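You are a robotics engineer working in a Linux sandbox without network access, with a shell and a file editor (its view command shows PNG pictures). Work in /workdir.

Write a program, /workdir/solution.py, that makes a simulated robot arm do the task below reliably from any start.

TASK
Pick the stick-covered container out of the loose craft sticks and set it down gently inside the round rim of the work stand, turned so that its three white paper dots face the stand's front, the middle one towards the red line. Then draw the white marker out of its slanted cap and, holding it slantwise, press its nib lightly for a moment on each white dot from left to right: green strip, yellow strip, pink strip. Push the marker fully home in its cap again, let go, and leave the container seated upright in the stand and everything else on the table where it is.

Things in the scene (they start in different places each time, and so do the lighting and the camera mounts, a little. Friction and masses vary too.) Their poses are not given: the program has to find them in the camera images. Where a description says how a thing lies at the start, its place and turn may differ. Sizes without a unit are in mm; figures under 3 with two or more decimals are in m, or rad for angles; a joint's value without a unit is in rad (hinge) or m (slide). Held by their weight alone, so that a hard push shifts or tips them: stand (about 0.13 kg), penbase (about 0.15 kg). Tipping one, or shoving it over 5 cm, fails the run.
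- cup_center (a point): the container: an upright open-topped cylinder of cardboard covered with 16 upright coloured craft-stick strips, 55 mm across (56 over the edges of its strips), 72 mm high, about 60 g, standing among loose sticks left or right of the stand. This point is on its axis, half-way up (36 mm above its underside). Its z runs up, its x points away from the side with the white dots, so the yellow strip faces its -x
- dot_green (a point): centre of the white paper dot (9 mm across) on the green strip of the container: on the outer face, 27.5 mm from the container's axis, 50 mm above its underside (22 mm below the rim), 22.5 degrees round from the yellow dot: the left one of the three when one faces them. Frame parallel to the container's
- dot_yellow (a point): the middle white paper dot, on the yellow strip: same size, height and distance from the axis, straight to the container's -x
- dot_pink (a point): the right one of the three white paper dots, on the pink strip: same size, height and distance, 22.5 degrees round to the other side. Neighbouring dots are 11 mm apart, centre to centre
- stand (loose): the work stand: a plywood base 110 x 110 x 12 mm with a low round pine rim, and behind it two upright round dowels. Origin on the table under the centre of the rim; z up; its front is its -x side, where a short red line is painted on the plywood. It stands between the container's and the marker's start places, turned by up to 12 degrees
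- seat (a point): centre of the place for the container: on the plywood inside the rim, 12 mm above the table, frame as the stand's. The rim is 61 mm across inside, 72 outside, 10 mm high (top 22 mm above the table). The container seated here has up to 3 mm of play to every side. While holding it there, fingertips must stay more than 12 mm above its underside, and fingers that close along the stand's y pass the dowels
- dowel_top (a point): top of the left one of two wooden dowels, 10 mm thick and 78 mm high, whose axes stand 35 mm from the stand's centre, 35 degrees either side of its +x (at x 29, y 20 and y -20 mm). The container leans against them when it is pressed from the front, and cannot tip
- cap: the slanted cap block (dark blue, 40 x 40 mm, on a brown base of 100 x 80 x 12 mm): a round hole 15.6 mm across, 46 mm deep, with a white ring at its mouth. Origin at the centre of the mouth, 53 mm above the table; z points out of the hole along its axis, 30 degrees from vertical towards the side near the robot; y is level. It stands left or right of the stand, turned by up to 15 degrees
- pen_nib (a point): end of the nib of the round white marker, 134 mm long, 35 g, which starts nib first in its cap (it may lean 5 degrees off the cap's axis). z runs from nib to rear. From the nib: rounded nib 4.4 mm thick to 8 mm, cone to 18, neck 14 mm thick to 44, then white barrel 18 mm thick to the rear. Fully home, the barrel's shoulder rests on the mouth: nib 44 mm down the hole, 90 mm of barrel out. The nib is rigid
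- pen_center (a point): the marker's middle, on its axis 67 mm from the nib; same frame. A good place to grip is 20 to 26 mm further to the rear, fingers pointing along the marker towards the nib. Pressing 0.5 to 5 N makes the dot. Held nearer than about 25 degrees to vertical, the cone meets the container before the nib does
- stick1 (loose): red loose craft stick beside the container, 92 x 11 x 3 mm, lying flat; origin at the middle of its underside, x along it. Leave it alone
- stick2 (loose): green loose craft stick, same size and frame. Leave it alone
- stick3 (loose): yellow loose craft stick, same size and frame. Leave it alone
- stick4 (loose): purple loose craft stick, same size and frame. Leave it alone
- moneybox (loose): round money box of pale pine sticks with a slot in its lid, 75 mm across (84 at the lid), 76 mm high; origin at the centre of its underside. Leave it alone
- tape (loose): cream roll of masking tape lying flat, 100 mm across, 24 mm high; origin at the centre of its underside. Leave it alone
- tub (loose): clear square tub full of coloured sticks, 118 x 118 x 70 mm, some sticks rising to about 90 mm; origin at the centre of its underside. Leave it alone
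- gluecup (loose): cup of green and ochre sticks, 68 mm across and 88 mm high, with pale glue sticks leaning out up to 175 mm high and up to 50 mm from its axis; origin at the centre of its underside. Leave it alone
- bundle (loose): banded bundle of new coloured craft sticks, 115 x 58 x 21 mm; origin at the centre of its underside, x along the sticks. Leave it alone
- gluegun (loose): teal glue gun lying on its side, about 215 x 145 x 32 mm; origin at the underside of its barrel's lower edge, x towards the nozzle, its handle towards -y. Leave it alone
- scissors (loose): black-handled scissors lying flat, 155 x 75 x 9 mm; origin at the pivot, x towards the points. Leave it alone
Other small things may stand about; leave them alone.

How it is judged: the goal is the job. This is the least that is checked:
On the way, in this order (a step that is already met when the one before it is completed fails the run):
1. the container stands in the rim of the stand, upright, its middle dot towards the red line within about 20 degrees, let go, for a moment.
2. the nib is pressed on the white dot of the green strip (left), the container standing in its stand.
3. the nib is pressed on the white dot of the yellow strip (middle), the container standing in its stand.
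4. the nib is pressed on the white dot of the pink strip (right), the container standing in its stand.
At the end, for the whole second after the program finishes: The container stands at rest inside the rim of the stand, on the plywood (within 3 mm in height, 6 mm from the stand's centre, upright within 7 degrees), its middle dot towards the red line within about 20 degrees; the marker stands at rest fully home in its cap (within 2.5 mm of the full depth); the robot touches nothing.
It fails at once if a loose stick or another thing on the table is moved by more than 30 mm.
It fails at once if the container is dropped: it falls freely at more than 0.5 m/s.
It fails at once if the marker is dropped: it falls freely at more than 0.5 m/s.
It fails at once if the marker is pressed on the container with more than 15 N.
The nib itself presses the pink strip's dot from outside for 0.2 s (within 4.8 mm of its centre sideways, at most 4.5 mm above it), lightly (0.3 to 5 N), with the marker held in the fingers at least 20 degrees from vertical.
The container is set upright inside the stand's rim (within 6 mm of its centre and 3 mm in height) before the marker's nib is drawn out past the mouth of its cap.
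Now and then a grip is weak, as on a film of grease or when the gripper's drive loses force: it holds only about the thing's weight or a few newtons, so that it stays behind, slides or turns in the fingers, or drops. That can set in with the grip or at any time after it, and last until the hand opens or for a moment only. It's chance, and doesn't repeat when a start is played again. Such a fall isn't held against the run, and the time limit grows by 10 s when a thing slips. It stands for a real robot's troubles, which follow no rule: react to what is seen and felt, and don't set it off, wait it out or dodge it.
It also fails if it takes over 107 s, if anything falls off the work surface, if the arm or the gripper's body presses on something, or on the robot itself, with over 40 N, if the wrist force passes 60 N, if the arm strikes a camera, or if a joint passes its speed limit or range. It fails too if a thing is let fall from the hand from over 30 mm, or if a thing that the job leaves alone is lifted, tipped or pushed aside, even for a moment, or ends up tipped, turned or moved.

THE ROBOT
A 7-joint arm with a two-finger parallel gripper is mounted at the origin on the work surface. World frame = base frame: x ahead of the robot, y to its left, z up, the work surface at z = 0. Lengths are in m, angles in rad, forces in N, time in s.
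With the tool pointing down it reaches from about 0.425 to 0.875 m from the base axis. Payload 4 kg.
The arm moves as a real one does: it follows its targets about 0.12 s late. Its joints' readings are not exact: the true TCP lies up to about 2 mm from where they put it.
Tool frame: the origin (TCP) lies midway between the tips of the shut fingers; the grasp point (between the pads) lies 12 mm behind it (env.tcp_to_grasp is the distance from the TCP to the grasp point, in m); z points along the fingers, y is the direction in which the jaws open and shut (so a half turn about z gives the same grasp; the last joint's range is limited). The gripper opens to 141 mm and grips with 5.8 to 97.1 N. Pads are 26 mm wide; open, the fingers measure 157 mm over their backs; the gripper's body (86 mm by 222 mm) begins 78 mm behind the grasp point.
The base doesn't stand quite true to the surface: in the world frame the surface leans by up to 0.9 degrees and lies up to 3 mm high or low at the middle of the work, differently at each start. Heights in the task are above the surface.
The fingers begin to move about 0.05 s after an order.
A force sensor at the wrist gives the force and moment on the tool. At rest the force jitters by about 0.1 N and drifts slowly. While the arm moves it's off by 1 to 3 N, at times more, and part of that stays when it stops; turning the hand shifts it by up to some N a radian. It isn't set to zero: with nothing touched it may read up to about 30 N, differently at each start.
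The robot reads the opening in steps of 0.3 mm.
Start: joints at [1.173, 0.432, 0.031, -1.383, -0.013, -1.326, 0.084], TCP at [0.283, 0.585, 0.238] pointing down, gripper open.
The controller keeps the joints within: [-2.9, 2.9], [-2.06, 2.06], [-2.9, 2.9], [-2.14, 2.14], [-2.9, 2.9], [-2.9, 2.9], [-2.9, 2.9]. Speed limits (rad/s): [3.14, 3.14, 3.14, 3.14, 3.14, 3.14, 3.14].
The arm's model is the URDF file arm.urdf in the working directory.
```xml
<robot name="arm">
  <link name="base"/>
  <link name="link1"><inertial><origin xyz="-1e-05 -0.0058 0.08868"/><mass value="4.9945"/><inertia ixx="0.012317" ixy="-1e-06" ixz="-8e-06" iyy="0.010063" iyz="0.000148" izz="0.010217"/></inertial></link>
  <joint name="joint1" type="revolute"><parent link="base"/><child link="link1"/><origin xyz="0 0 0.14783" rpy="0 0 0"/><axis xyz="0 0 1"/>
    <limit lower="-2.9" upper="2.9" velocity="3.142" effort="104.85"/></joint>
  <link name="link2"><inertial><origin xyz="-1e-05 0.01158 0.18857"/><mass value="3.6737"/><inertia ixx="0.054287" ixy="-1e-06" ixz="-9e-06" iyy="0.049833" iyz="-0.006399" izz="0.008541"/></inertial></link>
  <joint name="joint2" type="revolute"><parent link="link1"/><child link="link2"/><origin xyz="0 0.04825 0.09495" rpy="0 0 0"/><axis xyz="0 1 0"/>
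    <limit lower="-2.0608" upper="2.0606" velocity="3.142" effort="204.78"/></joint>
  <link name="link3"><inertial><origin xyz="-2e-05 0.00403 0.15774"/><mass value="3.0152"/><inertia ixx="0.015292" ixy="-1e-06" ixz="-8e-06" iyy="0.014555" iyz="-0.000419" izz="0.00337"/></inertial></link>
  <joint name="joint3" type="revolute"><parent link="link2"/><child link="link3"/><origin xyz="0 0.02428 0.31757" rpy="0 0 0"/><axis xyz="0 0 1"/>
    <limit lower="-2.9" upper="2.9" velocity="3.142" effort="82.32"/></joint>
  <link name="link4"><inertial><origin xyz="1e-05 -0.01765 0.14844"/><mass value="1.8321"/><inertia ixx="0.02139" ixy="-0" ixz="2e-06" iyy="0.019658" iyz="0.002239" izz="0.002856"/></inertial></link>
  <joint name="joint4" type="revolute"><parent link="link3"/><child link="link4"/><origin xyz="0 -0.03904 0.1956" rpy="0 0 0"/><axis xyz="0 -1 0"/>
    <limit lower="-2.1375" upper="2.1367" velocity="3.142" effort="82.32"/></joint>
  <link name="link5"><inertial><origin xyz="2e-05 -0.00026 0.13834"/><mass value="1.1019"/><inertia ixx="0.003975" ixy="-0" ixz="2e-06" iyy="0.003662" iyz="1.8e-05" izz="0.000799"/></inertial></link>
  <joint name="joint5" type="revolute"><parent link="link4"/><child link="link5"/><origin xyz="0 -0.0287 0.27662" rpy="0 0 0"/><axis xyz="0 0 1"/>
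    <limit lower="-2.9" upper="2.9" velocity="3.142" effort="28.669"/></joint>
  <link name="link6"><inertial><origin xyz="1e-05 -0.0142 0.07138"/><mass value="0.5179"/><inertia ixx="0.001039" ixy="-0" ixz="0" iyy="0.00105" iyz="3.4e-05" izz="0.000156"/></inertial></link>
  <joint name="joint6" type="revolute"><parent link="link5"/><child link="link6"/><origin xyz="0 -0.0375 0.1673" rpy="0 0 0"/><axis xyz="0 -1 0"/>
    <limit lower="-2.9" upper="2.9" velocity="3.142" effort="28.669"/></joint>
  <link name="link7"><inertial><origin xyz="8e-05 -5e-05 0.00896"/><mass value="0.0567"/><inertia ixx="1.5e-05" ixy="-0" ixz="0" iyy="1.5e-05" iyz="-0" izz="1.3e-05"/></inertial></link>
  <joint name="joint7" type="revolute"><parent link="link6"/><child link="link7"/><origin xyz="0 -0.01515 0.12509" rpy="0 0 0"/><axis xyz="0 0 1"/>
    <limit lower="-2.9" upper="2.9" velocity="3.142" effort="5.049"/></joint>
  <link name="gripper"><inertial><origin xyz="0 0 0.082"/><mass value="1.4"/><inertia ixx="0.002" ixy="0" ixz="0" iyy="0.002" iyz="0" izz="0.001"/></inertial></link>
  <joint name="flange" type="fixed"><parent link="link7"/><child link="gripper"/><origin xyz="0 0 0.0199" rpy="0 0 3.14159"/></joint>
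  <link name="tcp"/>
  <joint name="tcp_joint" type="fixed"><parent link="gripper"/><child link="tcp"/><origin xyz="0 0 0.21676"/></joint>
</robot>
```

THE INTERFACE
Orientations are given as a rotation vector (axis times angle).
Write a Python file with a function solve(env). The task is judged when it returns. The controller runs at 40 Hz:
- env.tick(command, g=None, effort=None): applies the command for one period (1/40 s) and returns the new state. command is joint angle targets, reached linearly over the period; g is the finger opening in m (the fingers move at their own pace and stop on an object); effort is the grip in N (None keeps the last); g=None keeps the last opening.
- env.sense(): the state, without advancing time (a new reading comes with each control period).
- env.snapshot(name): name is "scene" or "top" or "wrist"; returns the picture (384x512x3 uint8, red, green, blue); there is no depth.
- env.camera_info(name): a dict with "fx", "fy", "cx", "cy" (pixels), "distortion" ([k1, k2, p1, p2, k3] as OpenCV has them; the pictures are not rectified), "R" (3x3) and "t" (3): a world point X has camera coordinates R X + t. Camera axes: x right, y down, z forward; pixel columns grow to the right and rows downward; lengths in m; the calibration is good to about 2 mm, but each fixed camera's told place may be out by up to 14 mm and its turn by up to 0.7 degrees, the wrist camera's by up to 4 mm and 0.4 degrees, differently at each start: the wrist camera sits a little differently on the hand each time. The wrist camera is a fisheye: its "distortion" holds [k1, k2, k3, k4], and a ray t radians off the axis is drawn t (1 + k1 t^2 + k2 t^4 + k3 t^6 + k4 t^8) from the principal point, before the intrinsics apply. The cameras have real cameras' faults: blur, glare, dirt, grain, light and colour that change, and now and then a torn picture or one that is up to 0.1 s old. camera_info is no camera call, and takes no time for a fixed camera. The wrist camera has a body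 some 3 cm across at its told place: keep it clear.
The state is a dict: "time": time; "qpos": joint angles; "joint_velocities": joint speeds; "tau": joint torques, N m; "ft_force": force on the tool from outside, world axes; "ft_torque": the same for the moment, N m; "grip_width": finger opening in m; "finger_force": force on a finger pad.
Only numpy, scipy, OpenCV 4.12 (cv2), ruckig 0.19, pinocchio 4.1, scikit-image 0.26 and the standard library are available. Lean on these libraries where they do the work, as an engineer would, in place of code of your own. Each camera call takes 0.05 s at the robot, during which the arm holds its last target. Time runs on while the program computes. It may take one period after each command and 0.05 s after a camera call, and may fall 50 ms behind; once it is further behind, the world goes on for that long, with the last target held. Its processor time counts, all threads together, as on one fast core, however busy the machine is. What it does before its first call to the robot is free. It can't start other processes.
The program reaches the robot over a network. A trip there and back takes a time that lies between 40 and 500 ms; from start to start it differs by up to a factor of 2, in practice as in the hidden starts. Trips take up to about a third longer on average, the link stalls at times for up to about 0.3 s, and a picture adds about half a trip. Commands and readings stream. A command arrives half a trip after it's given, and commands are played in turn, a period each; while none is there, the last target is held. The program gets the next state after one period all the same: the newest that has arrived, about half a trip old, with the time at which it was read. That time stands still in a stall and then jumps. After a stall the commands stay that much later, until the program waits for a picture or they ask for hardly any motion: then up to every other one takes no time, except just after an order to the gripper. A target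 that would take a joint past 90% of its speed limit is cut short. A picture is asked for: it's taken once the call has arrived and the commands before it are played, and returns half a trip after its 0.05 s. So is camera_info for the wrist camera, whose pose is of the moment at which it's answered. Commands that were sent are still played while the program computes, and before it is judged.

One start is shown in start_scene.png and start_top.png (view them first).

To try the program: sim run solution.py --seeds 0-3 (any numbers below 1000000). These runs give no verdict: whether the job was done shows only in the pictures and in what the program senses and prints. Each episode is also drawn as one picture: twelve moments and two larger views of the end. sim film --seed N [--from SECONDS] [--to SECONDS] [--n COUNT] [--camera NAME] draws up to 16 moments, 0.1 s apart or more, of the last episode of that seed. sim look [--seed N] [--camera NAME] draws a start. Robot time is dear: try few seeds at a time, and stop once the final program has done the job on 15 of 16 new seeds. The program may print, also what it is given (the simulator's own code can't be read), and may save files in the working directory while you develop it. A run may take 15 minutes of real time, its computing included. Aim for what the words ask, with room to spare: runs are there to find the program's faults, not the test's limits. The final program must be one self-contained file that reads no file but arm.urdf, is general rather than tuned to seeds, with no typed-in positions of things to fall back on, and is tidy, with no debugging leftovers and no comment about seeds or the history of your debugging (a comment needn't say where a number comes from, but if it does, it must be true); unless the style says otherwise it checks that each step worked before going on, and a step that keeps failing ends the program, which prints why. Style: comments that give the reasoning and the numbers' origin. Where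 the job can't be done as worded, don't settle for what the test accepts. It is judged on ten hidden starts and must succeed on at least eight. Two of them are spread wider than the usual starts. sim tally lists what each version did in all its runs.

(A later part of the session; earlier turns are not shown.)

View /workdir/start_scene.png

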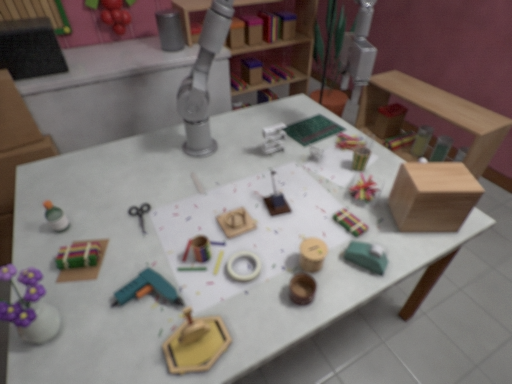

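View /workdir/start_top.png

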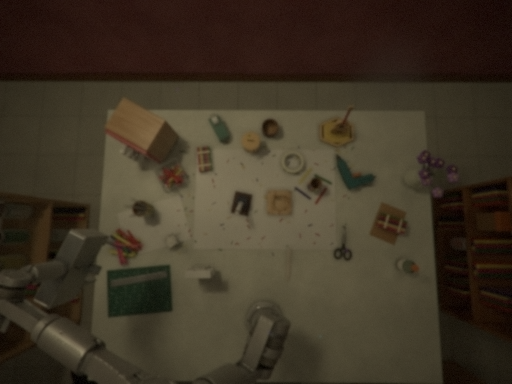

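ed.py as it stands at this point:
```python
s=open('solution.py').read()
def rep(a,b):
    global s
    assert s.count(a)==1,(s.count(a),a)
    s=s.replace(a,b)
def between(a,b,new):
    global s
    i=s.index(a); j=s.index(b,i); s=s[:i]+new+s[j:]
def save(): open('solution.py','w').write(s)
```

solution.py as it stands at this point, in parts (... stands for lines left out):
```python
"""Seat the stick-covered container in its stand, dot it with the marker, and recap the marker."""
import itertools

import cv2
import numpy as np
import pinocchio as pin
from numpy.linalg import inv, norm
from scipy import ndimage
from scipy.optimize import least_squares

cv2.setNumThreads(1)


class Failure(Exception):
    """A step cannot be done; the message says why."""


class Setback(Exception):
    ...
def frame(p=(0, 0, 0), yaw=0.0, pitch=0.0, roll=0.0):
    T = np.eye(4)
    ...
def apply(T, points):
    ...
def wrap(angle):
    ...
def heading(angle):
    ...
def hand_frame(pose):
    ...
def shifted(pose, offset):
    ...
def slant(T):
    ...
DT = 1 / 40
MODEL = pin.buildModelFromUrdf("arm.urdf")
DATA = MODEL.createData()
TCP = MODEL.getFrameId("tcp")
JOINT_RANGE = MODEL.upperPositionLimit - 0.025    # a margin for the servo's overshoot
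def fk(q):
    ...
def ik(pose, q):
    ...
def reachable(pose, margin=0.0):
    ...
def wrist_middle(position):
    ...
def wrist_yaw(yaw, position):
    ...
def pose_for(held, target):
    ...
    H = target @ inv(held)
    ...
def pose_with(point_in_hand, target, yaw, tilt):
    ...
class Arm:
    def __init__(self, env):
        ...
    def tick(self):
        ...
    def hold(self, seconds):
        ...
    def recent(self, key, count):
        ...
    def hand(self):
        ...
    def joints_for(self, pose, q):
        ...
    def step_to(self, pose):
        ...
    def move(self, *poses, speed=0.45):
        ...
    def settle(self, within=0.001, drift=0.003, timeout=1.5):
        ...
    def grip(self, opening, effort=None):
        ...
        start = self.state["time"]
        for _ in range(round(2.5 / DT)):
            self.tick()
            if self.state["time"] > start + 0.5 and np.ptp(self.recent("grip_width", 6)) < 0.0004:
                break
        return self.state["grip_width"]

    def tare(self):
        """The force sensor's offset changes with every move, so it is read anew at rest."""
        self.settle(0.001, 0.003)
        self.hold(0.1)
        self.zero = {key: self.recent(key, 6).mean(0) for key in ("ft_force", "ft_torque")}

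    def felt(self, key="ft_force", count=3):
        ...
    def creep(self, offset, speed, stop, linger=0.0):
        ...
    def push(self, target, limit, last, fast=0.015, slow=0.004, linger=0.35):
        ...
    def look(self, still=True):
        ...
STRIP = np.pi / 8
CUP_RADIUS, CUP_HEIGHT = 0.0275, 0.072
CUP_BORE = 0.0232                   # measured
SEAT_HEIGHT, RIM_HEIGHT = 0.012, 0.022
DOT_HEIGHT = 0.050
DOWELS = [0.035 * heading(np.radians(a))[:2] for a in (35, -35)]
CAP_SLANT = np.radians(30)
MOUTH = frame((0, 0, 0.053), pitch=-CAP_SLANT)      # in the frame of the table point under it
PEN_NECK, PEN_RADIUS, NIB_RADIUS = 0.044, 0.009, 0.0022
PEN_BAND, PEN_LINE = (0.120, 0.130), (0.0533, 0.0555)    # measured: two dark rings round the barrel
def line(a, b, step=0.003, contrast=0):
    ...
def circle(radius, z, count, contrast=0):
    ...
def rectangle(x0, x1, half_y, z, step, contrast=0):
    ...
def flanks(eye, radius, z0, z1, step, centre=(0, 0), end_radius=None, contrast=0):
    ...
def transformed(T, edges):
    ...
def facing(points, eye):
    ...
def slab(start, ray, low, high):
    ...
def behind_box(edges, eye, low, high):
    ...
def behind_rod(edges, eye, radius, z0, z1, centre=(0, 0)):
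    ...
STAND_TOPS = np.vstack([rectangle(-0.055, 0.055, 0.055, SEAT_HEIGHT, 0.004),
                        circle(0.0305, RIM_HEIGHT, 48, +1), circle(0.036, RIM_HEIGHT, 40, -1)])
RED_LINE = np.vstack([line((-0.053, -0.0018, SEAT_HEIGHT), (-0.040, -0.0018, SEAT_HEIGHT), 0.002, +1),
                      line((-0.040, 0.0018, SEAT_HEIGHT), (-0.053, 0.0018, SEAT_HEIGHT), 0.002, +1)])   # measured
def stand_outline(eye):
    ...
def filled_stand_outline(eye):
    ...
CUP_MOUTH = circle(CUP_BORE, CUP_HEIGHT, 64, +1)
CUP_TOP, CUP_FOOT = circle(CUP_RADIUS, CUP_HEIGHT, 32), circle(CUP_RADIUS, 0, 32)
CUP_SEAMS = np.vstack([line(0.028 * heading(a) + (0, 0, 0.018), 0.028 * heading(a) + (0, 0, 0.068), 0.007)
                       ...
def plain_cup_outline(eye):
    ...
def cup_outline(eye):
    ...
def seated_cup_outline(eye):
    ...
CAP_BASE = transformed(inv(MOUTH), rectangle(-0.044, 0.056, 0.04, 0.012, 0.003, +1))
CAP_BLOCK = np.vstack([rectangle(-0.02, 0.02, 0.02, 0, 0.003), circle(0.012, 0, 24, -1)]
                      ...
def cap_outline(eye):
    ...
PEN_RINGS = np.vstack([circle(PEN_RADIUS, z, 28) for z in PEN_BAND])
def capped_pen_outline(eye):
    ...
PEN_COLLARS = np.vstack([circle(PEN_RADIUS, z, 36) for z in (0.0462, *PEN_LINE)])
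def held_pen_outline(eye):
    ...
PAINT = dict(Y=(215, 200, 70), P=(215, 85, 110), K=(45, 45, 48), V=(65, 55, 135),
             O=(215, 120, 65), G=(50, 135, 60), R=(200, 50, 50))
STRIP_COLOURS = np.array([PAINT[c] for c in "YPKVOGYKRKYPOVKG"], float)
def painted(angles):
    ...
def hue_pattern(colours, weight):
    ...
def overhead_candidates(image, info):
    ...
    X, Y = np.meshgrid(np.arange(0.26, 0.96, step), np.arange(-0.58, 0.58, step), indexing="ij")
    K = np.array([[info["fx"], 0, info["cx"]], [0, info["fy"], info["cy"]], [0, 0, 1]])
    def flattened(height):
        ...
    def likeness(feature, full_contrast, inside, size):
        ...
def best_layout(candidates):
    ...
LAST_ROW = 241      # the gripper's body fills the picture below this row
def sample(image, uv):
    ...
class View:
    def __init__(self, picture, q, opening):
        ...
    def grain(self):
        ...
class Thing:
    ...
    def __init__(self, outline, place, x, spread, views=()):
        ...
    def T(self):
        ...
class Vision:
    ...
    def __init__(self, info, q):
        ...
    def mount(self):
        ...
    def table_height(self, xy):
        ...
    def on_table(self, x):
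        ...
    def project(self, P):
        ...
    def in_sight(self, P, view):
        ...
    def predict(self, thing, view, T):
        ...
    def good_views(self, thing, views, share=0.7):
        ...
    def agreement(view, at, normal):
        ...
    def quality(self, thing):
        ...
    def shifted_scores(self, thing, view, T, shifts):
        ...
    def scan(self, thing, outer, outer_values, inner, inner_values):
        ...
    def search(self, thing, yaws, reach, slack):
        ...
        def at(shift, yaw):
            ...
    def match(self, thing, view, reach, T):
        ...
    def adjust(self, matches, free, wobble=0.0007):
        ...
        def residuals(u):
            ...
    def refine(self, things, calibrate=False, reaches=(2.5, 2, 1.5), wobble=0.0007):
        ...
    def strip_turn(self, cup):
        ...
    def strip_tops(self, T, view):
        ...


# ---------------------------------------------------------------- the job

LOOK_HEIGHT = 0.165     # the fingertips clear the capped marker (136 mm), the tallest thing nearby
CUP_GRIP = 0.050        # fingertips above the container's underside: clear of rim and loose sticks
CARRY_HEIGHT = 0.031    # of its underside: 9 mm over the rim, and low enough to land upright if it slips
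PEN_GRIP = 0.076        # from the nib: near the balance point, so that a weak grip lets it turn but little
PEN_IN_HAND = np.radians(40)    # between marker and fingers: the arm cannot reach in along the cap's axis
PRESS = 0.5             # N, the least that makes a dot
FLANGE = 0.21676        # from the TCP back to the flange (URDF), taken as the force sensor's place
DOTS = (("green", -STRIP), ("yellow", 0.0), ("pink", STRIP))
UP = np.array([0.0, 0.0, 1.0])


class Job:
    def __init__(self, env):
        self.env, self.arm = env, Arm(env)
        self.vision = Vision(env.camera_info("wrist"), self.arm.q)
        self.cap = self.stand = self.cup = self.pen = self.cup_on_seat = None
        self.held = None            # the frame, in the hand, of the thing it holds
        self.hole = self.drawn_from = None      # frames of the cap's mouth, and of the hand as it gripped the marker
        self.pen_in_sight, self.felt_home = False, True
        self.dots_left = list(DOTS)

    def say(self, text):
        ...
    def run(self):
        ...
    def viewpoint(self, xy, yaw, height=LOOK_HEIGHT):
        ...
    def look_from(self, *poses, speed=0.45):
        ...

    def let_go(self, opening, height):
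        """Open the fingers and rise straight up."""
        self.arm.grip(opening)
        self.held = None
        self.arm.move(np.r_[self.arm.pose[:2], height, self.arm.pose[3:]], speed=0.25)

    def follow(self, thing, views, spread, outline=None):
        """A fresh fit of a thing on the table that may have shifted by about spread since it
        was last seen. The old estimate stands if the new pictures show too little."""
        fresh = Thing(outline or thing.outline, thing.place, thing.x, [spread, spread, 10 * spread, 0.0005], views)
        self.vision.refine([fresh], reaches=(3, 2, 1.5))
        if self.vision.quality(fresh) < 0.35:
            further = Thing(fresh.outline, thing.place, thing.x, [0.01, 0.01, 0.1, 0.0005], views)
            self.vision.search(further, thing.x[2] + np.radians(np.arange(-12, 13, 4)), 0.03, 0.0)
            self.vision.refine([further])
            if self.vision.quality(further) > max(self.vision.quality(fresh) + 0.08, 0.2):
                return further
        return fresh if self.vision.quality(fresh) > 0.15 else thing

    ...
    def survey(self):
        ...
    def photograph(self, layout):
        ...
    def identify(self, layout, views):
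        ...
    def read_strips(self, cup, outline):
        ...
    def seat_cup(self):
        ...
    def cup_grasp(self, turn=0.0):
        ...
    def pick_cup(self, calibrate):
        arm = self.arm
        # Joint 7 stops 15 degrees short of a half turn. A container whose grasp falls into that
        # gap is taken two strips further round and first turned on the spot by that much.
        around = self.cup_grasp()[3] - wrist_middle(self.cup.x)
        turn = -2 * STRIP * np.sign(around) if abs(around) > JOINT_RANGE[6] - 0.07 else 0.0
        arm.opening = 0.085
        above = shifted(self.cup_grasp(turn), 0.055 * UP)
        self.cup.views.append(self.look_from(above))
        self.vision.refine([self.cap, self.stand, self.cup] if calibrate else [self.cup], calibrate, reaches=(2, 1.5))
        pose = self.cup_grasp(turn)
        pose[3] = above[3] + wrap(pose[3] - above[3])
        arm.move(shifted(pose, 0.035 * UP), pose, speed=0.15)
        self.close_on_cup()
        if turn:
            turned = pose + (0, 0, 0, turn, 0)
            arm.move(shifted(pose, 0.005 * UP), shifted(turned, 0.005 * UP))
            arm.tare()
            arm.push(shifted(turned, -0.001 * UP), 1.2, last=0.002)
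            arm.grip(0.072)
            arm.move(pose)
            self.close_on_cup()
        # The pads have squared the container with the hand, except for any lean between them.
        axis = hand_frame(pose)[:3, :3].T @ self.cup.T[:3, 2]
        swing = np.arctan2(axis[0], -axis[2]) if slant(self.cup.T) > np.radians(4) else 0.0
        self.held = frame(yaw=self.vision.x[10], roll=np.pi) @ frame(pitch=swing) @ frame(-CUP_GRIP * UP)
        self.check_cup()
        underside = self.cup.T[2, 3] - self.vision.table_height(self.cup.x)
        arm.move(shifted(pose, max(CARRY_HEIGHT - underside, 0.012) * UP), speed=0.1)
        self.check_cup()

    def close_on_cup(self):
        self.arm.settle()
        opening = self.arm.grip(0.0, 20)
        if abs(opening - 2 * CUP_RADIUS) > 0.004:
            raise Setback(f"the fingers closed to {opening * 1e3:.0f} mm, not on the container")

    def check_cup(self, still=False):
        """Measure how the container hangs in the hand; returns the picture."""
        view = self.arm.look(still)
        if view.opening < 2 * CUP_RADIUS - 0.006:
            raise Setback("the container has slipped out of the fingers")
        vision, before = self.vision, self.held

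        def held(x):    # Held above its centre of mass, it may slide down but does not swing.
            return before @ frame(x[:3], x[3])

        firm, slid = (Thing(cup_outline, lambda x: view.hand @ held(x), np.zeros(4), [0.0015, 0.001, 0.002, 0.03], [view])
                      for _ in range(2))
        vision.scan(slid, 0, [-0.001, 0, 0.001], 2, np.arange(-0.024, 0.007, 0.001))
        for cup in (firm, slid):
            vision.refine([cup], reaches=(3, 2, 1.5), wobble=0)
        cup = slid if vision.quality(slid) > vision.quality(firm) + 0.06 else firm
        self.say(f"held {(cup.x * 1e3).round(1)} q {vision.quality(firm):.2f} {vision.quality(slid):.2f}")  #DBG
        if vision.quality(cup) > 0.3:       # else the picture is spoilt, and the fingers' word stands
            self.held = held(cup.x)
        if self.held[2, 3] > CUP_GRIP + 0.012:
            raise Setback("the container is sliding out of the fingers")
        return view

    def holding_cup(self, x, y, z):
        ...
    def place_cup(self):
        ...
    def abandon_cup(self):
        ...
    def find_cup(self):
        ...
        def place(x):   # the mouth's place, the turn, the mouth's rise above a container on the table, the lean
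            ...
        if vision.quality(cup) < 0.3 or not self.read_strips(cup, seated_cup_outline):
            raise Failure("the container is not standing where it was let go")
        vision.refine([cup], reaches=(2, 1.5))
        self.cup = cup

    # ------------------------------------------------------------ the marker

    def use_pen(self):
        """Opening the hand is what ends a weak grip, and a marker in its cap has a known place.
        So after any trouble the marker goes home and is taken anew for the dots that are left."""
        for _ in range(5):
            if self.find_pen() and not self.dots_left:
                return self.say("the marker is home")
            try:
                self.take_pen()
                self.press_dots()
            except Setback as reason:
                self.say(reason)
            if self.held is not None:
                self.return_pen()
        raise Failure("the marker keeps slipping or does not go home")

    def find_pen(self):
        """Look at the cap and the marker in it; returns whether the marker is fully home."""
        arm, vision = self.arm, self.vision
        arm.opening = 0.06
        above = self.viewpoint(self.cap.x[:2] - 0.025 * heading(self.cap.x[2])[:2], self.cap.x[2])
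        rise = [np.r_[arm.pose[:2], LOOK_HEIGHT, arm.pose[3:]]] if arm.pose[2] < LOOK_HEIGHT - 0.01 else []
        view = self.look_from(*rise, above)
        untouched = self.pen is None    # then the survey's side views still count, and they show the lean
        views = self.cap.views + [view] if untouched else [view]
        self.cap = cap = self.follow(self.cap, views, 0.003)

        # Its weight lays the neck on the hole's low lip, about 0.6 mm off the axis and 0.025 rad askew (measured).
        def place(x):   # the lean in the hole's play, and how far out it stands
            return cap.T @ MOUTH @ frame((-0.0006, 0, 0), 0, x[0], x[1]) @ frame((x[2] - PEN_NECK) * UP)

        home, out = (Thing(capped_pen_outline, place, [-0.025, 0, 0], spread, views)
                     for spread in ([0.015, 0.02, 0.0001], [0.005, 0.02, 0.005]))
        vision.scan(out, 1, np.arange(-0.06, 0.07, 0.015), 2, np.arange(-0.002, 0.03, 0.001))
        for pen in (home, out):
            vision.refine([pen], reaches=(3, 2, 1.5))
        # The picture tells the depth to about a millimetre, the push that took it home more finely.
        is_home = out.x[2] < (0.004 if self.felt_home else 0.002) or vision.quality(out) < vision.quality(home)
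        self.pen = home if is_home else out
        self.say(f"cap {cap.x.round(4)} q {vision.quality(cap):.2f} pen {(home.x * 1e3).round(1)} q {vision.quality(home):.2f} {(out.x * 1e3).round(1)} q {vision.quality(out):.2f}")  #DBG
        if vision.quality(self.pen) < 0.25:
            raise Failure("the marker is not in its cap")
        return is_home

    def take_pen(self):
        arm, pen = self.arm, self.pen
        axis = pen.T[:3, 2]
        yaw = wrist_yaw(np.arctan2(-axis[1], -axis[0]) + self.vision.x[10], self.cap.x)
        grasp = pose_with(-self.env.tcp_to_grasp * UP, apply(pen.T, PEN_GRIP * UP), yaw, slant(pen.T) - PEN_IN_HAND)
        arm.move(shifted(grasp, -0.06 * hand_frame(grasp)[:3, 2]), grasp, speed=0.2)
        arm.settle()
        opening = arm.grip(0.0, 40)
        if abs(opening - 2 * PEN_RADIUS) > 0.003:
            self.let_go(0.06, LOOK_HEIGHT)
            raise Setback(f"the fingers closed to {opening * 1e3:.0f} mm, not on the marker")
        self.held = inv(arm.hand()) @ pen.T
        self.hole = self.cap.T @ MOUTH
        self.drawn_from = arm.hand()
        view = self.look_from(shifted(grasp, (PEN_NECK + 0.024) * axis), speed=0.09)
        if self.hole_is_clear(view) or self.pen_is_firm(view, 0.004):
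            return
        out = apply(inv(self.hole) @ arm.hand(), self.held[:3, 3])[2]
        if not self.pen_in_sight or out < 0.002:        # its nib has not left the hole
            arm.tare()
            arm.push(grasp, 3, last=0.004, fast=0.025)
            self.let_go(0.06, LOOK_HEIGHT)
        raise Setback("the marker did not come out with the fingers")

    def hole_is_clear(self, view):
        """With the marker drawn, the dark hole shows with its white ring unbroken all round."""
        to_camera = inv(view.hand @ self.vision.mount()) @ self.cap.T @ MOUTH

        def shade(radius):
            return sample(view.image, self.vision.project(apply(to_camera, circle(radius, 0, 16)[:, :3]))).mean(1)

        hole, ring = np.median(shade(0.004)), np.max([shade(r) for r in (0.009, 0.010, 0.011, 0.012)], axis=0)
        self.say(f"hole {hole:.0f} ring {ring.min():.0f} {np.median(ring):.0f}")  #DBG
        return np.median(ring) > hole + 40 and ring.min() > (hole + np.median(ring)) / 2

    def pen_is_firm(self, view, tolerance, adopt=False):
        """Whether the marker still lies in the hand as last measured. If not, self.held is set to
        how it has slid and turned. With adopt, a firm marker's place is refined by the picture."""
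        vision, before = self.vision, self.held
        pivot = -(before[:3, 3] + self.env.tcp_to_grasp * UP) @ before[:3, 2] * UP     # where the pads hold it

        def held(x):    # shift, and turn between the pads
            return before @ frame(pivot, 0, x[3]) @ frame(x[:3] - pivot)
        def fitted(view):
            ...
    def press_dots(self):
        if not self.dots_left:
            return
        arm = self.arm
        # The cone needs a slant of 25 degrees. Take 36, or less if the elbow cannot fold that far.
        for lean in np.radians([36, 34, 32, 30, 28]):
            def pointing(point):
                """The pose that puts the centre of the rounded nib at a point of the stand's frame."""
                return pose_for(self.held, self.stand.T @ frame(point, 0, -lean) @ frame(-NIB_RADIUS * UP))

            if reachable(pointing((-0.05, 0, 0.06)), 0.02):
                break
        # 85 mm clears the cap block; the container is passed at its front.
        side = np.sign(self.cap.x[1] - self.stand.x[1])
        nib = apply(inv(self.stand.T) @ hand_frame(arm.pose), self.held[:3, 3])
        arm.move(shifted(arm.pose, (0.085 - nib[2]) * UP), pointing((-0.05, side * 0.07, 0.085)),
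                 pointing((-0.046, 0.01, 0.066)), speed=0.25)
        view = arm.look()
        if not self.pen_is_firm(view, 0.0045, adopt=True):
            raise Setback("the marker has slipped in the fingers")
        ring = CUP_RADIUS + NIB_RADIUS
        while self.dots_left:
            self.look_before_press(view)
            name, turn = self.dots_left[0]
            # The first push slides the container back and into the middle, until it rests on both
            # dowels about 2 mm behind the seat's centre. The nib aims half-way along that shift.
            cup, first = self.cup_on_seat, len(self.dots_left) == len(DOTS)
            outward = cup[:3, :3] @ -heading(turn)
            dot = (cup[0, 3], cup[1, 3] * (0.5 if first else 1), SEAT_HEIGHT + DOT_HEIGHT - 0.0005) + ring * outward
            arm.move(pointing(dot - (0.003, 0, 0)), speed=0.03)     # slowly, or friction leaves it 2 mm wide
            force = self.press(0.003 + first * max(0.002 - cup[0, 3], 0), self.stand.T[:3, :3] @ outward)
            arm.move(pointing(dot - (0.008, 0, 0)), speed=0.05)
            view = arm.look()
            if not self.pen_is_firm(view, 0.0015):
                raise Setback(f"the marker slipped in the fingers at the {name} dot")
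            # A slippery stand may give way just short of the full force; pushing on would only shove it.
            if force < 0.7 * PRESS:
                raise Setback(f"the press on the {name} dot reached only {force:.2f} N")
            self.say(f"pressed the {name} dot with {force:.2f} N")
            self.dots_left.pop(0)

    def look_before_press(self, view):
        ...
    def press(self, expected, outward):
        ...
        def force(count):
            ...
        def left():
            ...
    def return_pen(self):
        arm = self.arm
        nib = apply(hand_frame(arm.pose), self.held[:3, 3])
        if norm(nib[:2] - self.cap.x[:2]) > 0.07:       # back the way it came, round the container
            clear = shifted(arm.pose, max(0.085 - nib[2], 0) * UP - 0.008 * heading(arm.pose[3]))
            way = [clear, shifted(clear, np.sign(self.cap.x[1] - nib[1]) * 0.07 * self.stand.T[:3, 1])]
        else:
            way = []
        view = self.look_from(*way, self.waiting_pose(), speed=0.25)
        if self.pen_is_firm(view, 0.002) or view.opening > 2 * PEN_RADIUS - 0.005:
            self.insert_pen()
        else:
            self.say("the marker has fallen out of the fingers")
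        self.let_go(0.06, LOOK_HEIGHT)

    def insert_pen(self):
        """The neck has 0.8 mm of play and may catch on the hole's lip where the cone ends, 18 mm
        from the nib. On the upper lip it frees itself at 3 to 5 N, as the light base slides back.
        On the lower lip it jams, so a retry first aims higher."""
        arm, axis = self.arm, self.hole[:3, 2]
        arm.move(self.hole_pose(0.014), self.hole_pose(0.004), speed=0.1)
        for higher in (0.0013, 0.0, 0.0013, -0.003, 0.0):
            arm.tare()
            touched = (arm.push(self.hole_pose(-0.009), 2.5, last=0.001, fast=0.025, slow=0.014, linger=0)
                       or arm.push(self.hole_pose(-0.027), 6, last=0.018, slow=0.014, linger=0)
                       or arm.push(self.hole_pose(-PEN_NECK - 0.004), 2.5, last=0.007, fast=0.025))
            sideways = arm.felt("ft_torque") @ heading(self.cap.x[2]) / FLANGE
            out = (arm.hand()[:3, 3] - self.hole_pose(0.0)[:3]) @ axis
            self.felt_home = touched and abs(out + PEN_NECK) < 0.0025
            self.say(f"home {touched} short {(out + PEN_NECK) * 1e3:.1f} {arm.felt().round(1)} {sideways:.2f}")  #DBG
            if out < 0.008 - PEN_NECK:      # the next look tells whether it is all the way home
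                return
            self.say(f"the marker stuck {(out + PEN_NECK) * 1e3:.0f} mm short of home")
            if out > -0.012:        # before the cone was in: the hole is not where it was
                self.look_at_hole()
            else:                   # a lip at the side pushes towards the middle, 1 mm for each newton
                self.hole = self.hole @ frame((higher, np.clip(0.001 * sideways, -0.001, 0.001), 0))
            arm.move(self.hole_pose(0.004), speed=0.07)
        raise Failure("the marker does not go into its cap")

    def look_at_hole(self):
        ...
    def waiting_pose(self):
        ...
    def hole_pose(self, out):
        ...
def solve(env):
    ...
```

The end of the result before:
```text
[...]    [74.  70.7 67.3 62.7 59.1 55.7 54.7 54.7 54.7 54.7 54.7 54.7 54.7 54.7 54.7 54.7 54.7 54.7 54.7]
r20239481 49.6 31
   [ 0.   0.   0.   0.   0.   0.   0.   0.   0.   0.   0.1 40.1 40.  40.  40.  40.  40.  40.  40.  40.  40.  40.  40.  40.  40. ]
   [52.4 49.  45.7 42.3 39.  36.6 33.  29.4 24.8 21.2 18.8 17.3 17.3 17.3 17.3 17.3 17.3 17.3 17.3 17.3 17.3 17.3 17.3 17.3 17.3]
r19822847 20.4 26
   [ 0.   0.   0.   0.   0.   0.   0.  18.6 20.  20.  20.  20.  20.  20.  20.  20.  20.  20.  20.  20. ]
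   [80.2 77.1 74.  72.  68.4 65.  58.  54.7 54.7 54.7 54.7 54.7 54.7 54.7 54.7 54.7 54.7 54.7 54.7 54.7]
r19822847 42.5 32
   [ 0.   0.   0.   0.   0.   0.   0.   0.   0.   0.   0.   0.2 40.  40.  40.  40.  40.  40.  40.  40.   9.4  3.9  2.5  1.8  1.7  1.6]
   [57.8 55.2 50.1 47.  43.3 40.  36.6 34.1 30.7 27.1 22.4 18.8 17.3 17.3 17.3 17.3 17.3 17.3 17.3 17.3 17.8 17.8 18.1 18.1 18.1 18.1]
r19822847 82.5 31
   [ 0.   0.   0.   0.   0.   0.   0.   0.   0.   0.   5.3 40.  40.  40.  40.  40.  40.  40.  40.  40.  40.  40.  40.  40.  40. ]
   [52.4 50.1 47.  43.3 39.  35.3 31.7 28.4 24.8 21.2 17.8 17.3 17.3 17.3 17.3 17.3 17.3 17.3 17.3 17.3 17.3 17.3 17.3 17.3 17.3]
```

```bash
cd /workdir && cp solution.py solution_v10.py && cat > e1.py <<'E'
from ed import *
import ed
rep('''"""Seat the stick-covered container in its stand, dot it with the marker, and recap the marker."""
''','''"""Seat the stick-covered container in its stand, dot it with the marker, and recap the marker.

The top camera only says roughly where stand, cap and container are. The job needs about a
millimetre, so the things' outlines are then fitted to wrist pictures, which also calibrates that
camera. Every contact is made slowly and ended by the wrist's force sensor. After each step a
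picture, the fingers or the force sensor must show that it worked; a Setback leads to another try,
and a Failure ends the program. Units are m, rad, N and s.
"""
''')
rep('''cv2.setNumThreads(1)
''','''cv2.setNumThreads(1)    # all threads' processor time is charged, so more would gain nothing
''')
rep('''    def tare(self):
''','''    def grip_is_weak(self):
        """A sound grip reads within 1 % of the force ordered (measured)."""
        return np.median(self.recent("finger_force", 3)) < 0.85 * self.effort

    def tare(self):
''')
rep('''    def follow(self, thing''','''    def close_on(self, name, width, effort):
        """Grip a thing of the given width, anew if the fingers report too little force."""
        arm = self.arm
        arm.settle()
        for _ in range(3):
            opening = arm.grip(0.0, effort)
            if abs(opening - width) > 0.0035:
                raise Setback(f"the fingers closed to {opening * 1e3:.0f} mm, not on the {name}")
            arm.hold(0.2)
            if not arm.grip_is_weak():
                return
            self.say(f"the grip on the {name} is weak")
            arm.grip(width + 0.012)
        raise Failure(f"the fingers cannot hold the {name} firmly")

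    def follow(self, thing''')
between("    def close_on_cup(self):","    def check_cup(","")
ed.s=ed.s.replace("self.close_on_cup()",'self.close_on("container", 2 * CUP_RADIUS, CUP_EFFORT)')
rep('''PEN_GRIP = 0.076 ''','''CUP_EFFORT, PEN_EFFORT = 20, 40     # N: gentle on cardboard; the marker must also resist turning
PEN_GRIP = 0.076 ''')
between("    def use_pen(self):","    def hole_is_clear(",'''    def use_pen(self):
        """In its cap the marker has a known place and cannot fall. So after any trouble it goes
        home, and is taken anew for the dots that are left."""
        for _ in range(6):
            home = self.find_pen()
            if home and not self.dots_left:
                return self.say("the marker is home")
            try:
                self.grip_pen(home)
                if self.dots_left:
                    self.draw_pen()
                    self.press_dots()
            except Setback as reason:
                self.say(reason)
            if self.held is not None:
                self.return_pen()
            self.let_go(0.06, LOOK_HEIGHT)
        raise Failure("the marker keeps slipping or does not go home")

    def find_pen(self):
        """Look at the cap and the marker in it; returns whether the marker is fully home."""
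        arm, vision = self.arm, self.vision
        arm.opening = 0.06
        above = self.viewpoint(self.cap.x[:2] - 0.025 * heading(self.cap.x[2])[:2], self.cap.x[2])
        rise = [np.r_[arm.pose[:2], LOOK_HEIGHT, arm.pose[3:]]] if arm.pose[2] < LOOK_HEIGHT - 0.01 else []
        view = self.look_from(*rise, above)
        untouched = self.pen is None    # then the survey's side views still count, and they show the lean
        views = self.cap.views + [view] if untouched else [view]
        self.cap = cap = self.follow(self.cap, views, 0.003)

        # Its weight lays the neck on the hole's low lip: about 0.6 mm off the axis, of the 0.8 mm
        # of play, and 0.025 rad askew (measured).
        def place(x):   # the lean in the hole's play, and how far out it stands
            return cap.T @ MOUTH @ frame((-0.0006, 0, 0), 0, x[0], x[1]) @ frame((x[2] - PEN_NECK) * UP)

        home, out = (Thing(capped_pen_outline, place, [-0.025, 0, 0], spread, views)
                     for spread in ([0.015, 0.02, 0.0001], [0.005, 0.02, 0.005]))
        vision.scan(out, 1, np.arange(-0.06, 0.07, 0.015), 2, np.arange(-0.002, 0.03, 0.001))
        for pen in (home, out):
            vision.refine([pen], reaches=(3, 2, 1.5))
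        is_home = out.x[2] < self.depth_slack or vision.quality(out) < vision.quality(home) - 0.05
        self.pen = home if is_home else out
        self.say(f"cap {cap.x.round(4)} q {vision.quality(cap):.2f} pen {(home.x * 1e3).round(1)} q {vision.quality(home):.2f} {(out.x * 1e3).round(1)} q {vision.quality(out):.2f}")  #DBG
        if vision.quality(self.pen) < 0.25:
            raise Failure("the marker is not in its cap")
        return is_home

    def grip_pen(self, home):
        """Grip the marker in its cap, and push it home if it stands proud."""
        arm, pen = self.arm, self.pen
        axis = pen.T[:3, 2]
        yaw = wrist_yaw(np.arctan2(-axis[1], -axis[0]) + self.vision.x[10], self.cap.x)
        grasp = pose_with(-self.env.tcp_to_grasp * UP, apply(pen.T, PEN_GRIP * UP), yaw, slant(pen.T) - PEN_IN_HAND)
        arm.move(shifted(grasp, -0.06 * hand_frame(grasp)[:3, 2]), grasp, speed=0.2)
        self.close_on("marker", 2 * PEN_RADIUS, PEN_EFFORT)
        if home:
            return
        self.say(f"the marker seems to stand {pen.x[2] * 1e3:.1f} mm proud")
        arm.tare()
        if not arm.push(shifted(grasp, -(pen.x[2] + 0.005) * axis), 3, last=0.009):
            raise Setback("the marker met no stop in its cap")
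        self.say(f"pushed {(arm.hand()[:3, 3] - grasp[:3]) @ axis * 1e3:.1f}")  #DBG
        pen.x[2], self.depth_slack = 0, SURELY_HOME
        arm.move(shifted(arm.pose, GIVE * axis))
        arm.settle()

    def draw_pen(self):
        arm, start = self.arm, self.arm.pose
        self.drawn_from, self.hole = arm.hand(), self.cap.T @ MOUTH
        self.held = inv(self.drawn_from) @ self.pen.T
        view = self.look_from(shifted(start, (PEN_NECK + 0.024) * self.pen.T[:3, 2]), speed=0.09)
        if self.hole_is_clear(view) or self.pen_is_firm(view, 0.004):
            return
        out = apply(inv(self.hole) @ arm.hand(), self.held[:3, 3])[2]
        if not self.pen_in_sight or out < 0.002:        # its nib has not left the hole
            arm.tare()
            arm.push(start, 3, last=0.004, fast=0.025)
            self.held, self.depth_slack = None, MAYBE_HOME
        raise Setback("the marker did not come out with the fingers")

''')
rep('''        self.pen_in_sight, self.felt_home = False, True
''','''        self.pen_in_sight, self.depth_slack = False, SURELY_HOME
''')
rep('''FLANGE = 0.21676 ''','''GIVE = 0.0008           # the readings put the hand this far past the cap's stop when it is felt (measured)
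# A picture gives the marker's depth in its cap to about 1.5 mm. How far out it may seem to stand
# and yet count as home depends on what was felt: an early stop, a stop at the right depth, or a
# stop with a fresh grip (or a marker not yet touched).
MAYBE_HOME, LIKELY_HOME, SURELY_HOME = 0.0013, 0.0023, 0.004
FLANGE = 0.21676 ''')
rep('''            self.felt_home = touched and abs(out + PEN_NECK) < 0.0025
''','''            self.depth_slack = LIKELY_HOME if touched and out + PEN_NECK < 0.0005 else MAYBE_HOME
''')
rep('''            self.say("the marker has fallen out of the fingers")
        self.let_go(0.06, LOOK_HEIGHT)
''','''            self.say("the marker has fallen out of the fingers")
''')
rep('''        while self.dots_left:
            self.look_before_press(view)
''','''        while self.dots_left:
            if arm.grip_is_weak():      # the press would turn the marker between the pads
                raise Setback("the grip on the marker has gone weak")
            self.look_before_press(view)
''')
save()
E
python3 e1.py && python3 -c "import solution" && cat > hook.py <<'E'

# dev only: stop the first insertion 5 mm early, and report a weak grip once before the second dot
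import os
_hp = Job.hole_pose; _ip = Job.insert_pen; _w = Arm.grip_is_weak
_n = dict(ins=0, weak=0)
def insert_pen(self):
    _n['ins'] += 1
    self.hole_pose = (lambda out: _hp(self, max(out, -PEN_NECK + 0.005)))
    _ip(self)
    del self.hole_pose
def weak(self):
    _n['weak'] += 1
    return _w(self) or _n['weak'] in WEAK
Job.insert_pen = insert_pen; Arm.grip_is_weak = weak
E
(cat solution.py; echo "WEAK=(1,5)"; cat hook.py wrap.py) > dev.py; sim run dev.py --seeds 14,18 2>&1 | tee -a runs.log
```

```text
seed 14: stopped at 117.01 s: out of time (117.01 s, 2.62 s of it while the program computed)
  peaks (forces smoothed over 0.04 s; joint_speed as a share of its limit): {'wrist_N': 14.09, 'joint_speed': 0.72}
  printed:
     14.1 s  cap 0.61 views 4
     14.1 s  stand 0.53 views 4
     14.1 s  cup 0.70 views 3
     14.1 s  strips -17.5 0.92 0.27
     14.1 s  found cap at [ 0.647 -0.189] turned -13 deg, stand at [ 0.497 -0.005] turned 8 deg, cup at [0.542 0.183] turned -16 deg
     14.1 s  cal [  -3.    -1.4   -0.2   -0.     6.     1.7    0.2    1.1    6.7 -107.5
      -20.1] q [0.63, 0.57, 0.69]
     19.4 s  the grip on the container is weak
     21.2 s  held [ 0.5  0.6 -1.6  5.2] q 0.61 0.59
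     22.1 s  held [-0.3 -0.  -0.8 -1.2] q 0.61 0.60
     23.9 s  held [-0.1 -0.1 -0.2  9.1] q 0.60 0.60
     26.0 s  held [-0.   0.  -0.3 -2.4] q 0.58 0.59
     26.0 s  stand moved [ 0.6 -0.5  1.1 -0.1] q 0.51
     30.2 s  touch True gap -1.1
     35.4 s  seated q 0.64
     35.4 s  strips 7.9 0.93 0.32
     35.4 s  container [-1.1  1.8 -0.2] mm from the seat, turned -0 deg, leaning 0 deg
     38.5 s  cap [ 0.6468 -0.1897 -0.2203  0.0014] q 0.63 pen [-33.7  -2.9  -0. ] q 0.51 [-32.5   3.5  -1.1] q 0.54
     43.3 s  hole 30 ring 205 221
     46.8 s  pen held [ 0.2 -0.4 -1.3 -0.4] [ 0.  -0.4 -1.3 -5.1] q [0.72 0.72] moves [1.1 1.3]
     46.8 s  stand [ 0.   0.  -8.  -0.2] q 0.57 tops [-1.3  1.7] -0.4 fit 0.93
     49.8 s  press 0.34 at [ 2.8 -0.  -0.1] of 6.3
     50.8 s  press -0.00 at [ 3.9 -0.1 -0.5] of 6.3
     52.0 s  pen held [-0.2  0.8  0.2  0.8] [-0.   0.6  0.1 21.4] q [0.66 0.66] moves [0.8 1.4]
     52.0 s  the press on the green dot reached only -0.00 N
     54.8 s  pen held [-0.2  0.8  0.1  1. ] [-0.   0.7  0.1 20.3] q [0.77 0.76] moves [0.8 1.4]
     61.1 s  home False short 5.1 [-0.3 -0.3 -0.1] -0.25
     64.2 s  cap [ 0.6462 -0.1894 -0.2256  0.0013] q 0.68 pen [-57.1  -8.6   0. ] q 0.62 [-25.1 -15.5   4. ] q 0.66
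     67.0 s  the grip on the marker is weak
     68.4 s  the marker seems to stand 4.0 mm proud
     69.1 s  pushed -0.4
     73.1 s  hole 37 ring 159 219
     76.0 s  pen held [ 0.2  0.4  1.2 -3. ] [ -0.    0.5   1.5 -28.7] q [0.68 0.69] moves [0.7 0.5]
     76.0 s  stand [-0.1 -1.4 -1.3 -0.1] q 0.51 tops [-0.6  1.1] -0.5 fit 0.93
     79.1 s  press 0.49 at [ 2.7 -0.  -0.1] of 5.6
     80.0 s  press 0.69 at [ 3.4  0.1 -0.5] of 5.6
     81.3 s  pen held [ 0.1  0.2  0.2 -1.5] [ -0.    0.3   0.4 -22.3] q [0.54 0.56] moves [0.2 0.9]
     81.3 s  pressed the green dot with 0.69 N
     81.3 s  stand [ 0.7  1.1  0.6 -0.1] q 0.50 tops [-0.1  1.3] -0.2 fit 0.93
     84.5 s  press 0.73 at [ 3.7 -0.2 -0.1] of 3.0
     85.8 s  pen held [ 0.2  0.3  0.2 -2.2] [ -0.    0.3   0.4 -23.1] q [0.56 0.56] moves [0.2 0.9]
     85.8 s  pressed the yellow dot with 0.73 N
     85.8 s  stand [ 0.9  0.1  0.7 -0.1] q 0.51 tops [-0.1  1.4] -0.4 fit 0.93
     89.2 s  press 0.74 at [ 3.7 -0.1 -0.2] of 3.0
     90.5 s  pen held [ 0.2  0.3  0.2 -2.3] [ -0.    0.3   0.5 -31.4] q [0.61 0.64] moves [0.3 1.3]
     90.5 s  pressed the pink dot with 0.74 N
     93.2 s  pen held [ 0.3  0.1  0.1 -2.6] [ -0.    0.2   0.3 -20.1] q [0.73 0.74] moves [0.2 0.8]
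     99.4 s  home False short 5.1 [-0.2 -0.2 -0.2] -0.42
    102.5 s  cap [ 0.6452 -0.1887 -0.23    0.0012] q 0.68 pen [-59.  -16.5   0. ] q 0.62 [-25.  -27.6   4.3] q 0.67
    105.2 s  the marker seems to stand 4.3 mm proud
    105.9 s  pushed -0.4
    111.1 s  cap [ 0.6451 -0.1885 -0.2269  0.0011] q 0.68 pen [-55.5 -23.6   0. ] q 0.60 [-25.  -41.9   4.1] q 0.66
    113.8 s  the marker seems to stand 4.1 mm proud
    114.5 s  pushed -0.4
    data/r21505145.pk
seed 18: ran (107.69 s, 2.64 s of it while the program computed)
  peaks (forces smoothed over 0.04 s; joint_speed as a share of its limit): {'wrist_N': 10.37, 'joint_speed': 0.73}
  printed:
     14.3 s  cap 0.58 views 4
     14.3 s  stand 0.44 views 4
     14.3 s  cup 0.67 views 3
     14.3 s  strips 9.5 0.89 0.20
     14.3 s  found cap at [ 0.557 -0.155] turned 7 deg, stand at [0.516 0.04 ] turned -9 deg, cup at [0.567 0.177] turned 9 deg
     14.3 s  cal [-1.500e+00 -2.200e+00  1.100e+00  2.000e-01  1.400e+00  1.000e-01
      1.600e+00  1.540e+01  1.740e+01 -1.511e+02 -2.310e+01] q [0.58, 0.49, 0.65]
     19.6 s  the grip on the container is weak
     21.2 s  held [-0.5  0.7 -0.3  7.5] q 0.50 0.48
     22.2 s  held [-0.2  0.  -0.5 -2.9] q 0.46 0.47
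     23.7 s  held [ 0.1 -0.1 -0.1  3.4] q 0.47 0.48
     26.0 s  held [-0.1  0.   0.1  1.3] q 0.50 0.50
     26.0 s  stand moved [ 0.1 -0.5 -1.3 -0.1] q 0.43
     29.7 s  touch True gap 0.9
     34.4 s  seated q 0.58
     34.4 s  strips -9.6 0.87 0.39
     34.4 s  container [-0.4  1.   0.5] mm from the seat, turned 0 deg, leaning 0 deg
     37.9 s  cap [ 0.5573 -0.1545  0.118   0.0009] q 0.59 pen [-17.6  -3.6  -0. ] q 0.50 [-25.1   1.1  -0.8] q 0.50
     42.8 s  hole 67 ring 167 230
     45.8 s  pen held [ 0.1 -0.3  0.4 -0.8] [  0.   -0.2   0.5 -10.8] q [0.65 0.65] moves [0.4 0.3]
     45.8 s  stand [-0.2 -0.7  0.3 -0.1] q 0.45 tops [0.2 2.2] -0.5 fit 0.76
     49.8 s  press 0.37 at [ 3.1  0.1 -0.1] of 4.8
     51.0 s  press 0.68 at [ 4.5  0.2 -0.7] of 4.8
     52.3 s  pen held [-0.  -0.   0.1 -0.1] [-0.   0.   0.1 -3.8] q [0.58 0.58] moves [0.1 0.1]
     52.3 s  pressed the green dot with 0.68 N
     52.3 s  the grip on the marker has gone weak
     55.3 s  pen held [-0. -0. -0.  0.] [-0.  -0.  -0.   1.4] q [0.59 0.58] moves [0.  0.1]
     61.5 s  home False short 5.3 [-0.4  0.2  0. ] 0.01
     65.1 s  cap [ 0.5566 -0.1543  0.1115  0.0008] q 0.62 pen [-49.4  -6.3   0. ] q 0.56 [-25.1 -12.8   3.1] q 0.58
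     67.6 s  the marker seems to stand 3.1 mm proud
     68.4 s  pushed -0.4
     72.5 s  hole 104 ring 167 217
     75.5 s  pen held [-0.  -0.1  1.5 -1.2] [ -0.   -0.1   1.7 -12.5] q [0.65 0.66] moves [1.1 0.6]
     75.5 s  stand [ 0.2  0.4 -0.2 -0.1] q 0.45 tops [1.5 1.1] -0.1 fit 0.76
     79.3 s  press 0.55 at [ 3.1 -0.2 -0.1] of 3.0
     80.5 s  pen held [ 0.1 -0.1  0.1 -1.4] [ -0.   -0.    0.2 -14.7] q [0.57 0.58] moves [0.1 0.6]
     80.5 s  pressed the yellow dot with 0.55 N
     80.5 s  stand [ 0.4 -0.1 -7.3 -0.1] q 0.45 tops [1.4 1. ] 0.4 fit 0.76
     84.0 s  press 0.66 at [ 3.4 -0.1 -0.2] of 3.0
     85.3 s  pen held [ 0.1  0.   0.1 -1.2] [ -0.    0.1   0.2 -11.6] q [0.61 0.62] moves [0.  0.4]
     85.3 s  pressed the pink dot with 0.66 N
     88.5 s  pen held [ 0.1  0.1  0.  -0.8] [-0.   0.1  0.1 -8.2] q [0.55 0.56] moves [0.1 0.3]
     94.7 s  home False short 5.1 [-0.4 -0.   0.1] 0.05
     97.7 s  cap [ 0.555  -0.1547  0.1116  0.0007] q 0.60 pen [-51.8 -20.1   0. ] q 0.55 [-25.2 -28.8   3.4] q 0.58
    100.3 s  the marker seems to stand 3.4 mm proud
    101.1 s  pushed -0.4
    106.1 s  cap [ 0.555  -0.1546  0.1141  0.0006] q 0.59 pen [-49.3 -25.6   0. ] q 0.56 [-25.1 -37.1   3. ] q 0.59
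    106.1 s  the marker is home
    106.1 s  done
    data/r21484713.pk
seed 14 drawn, picture: /workdir/pics/film_36_14.png
seed 18 drawn, picture: /workdir/pics/film_36_18.png
2 run
```

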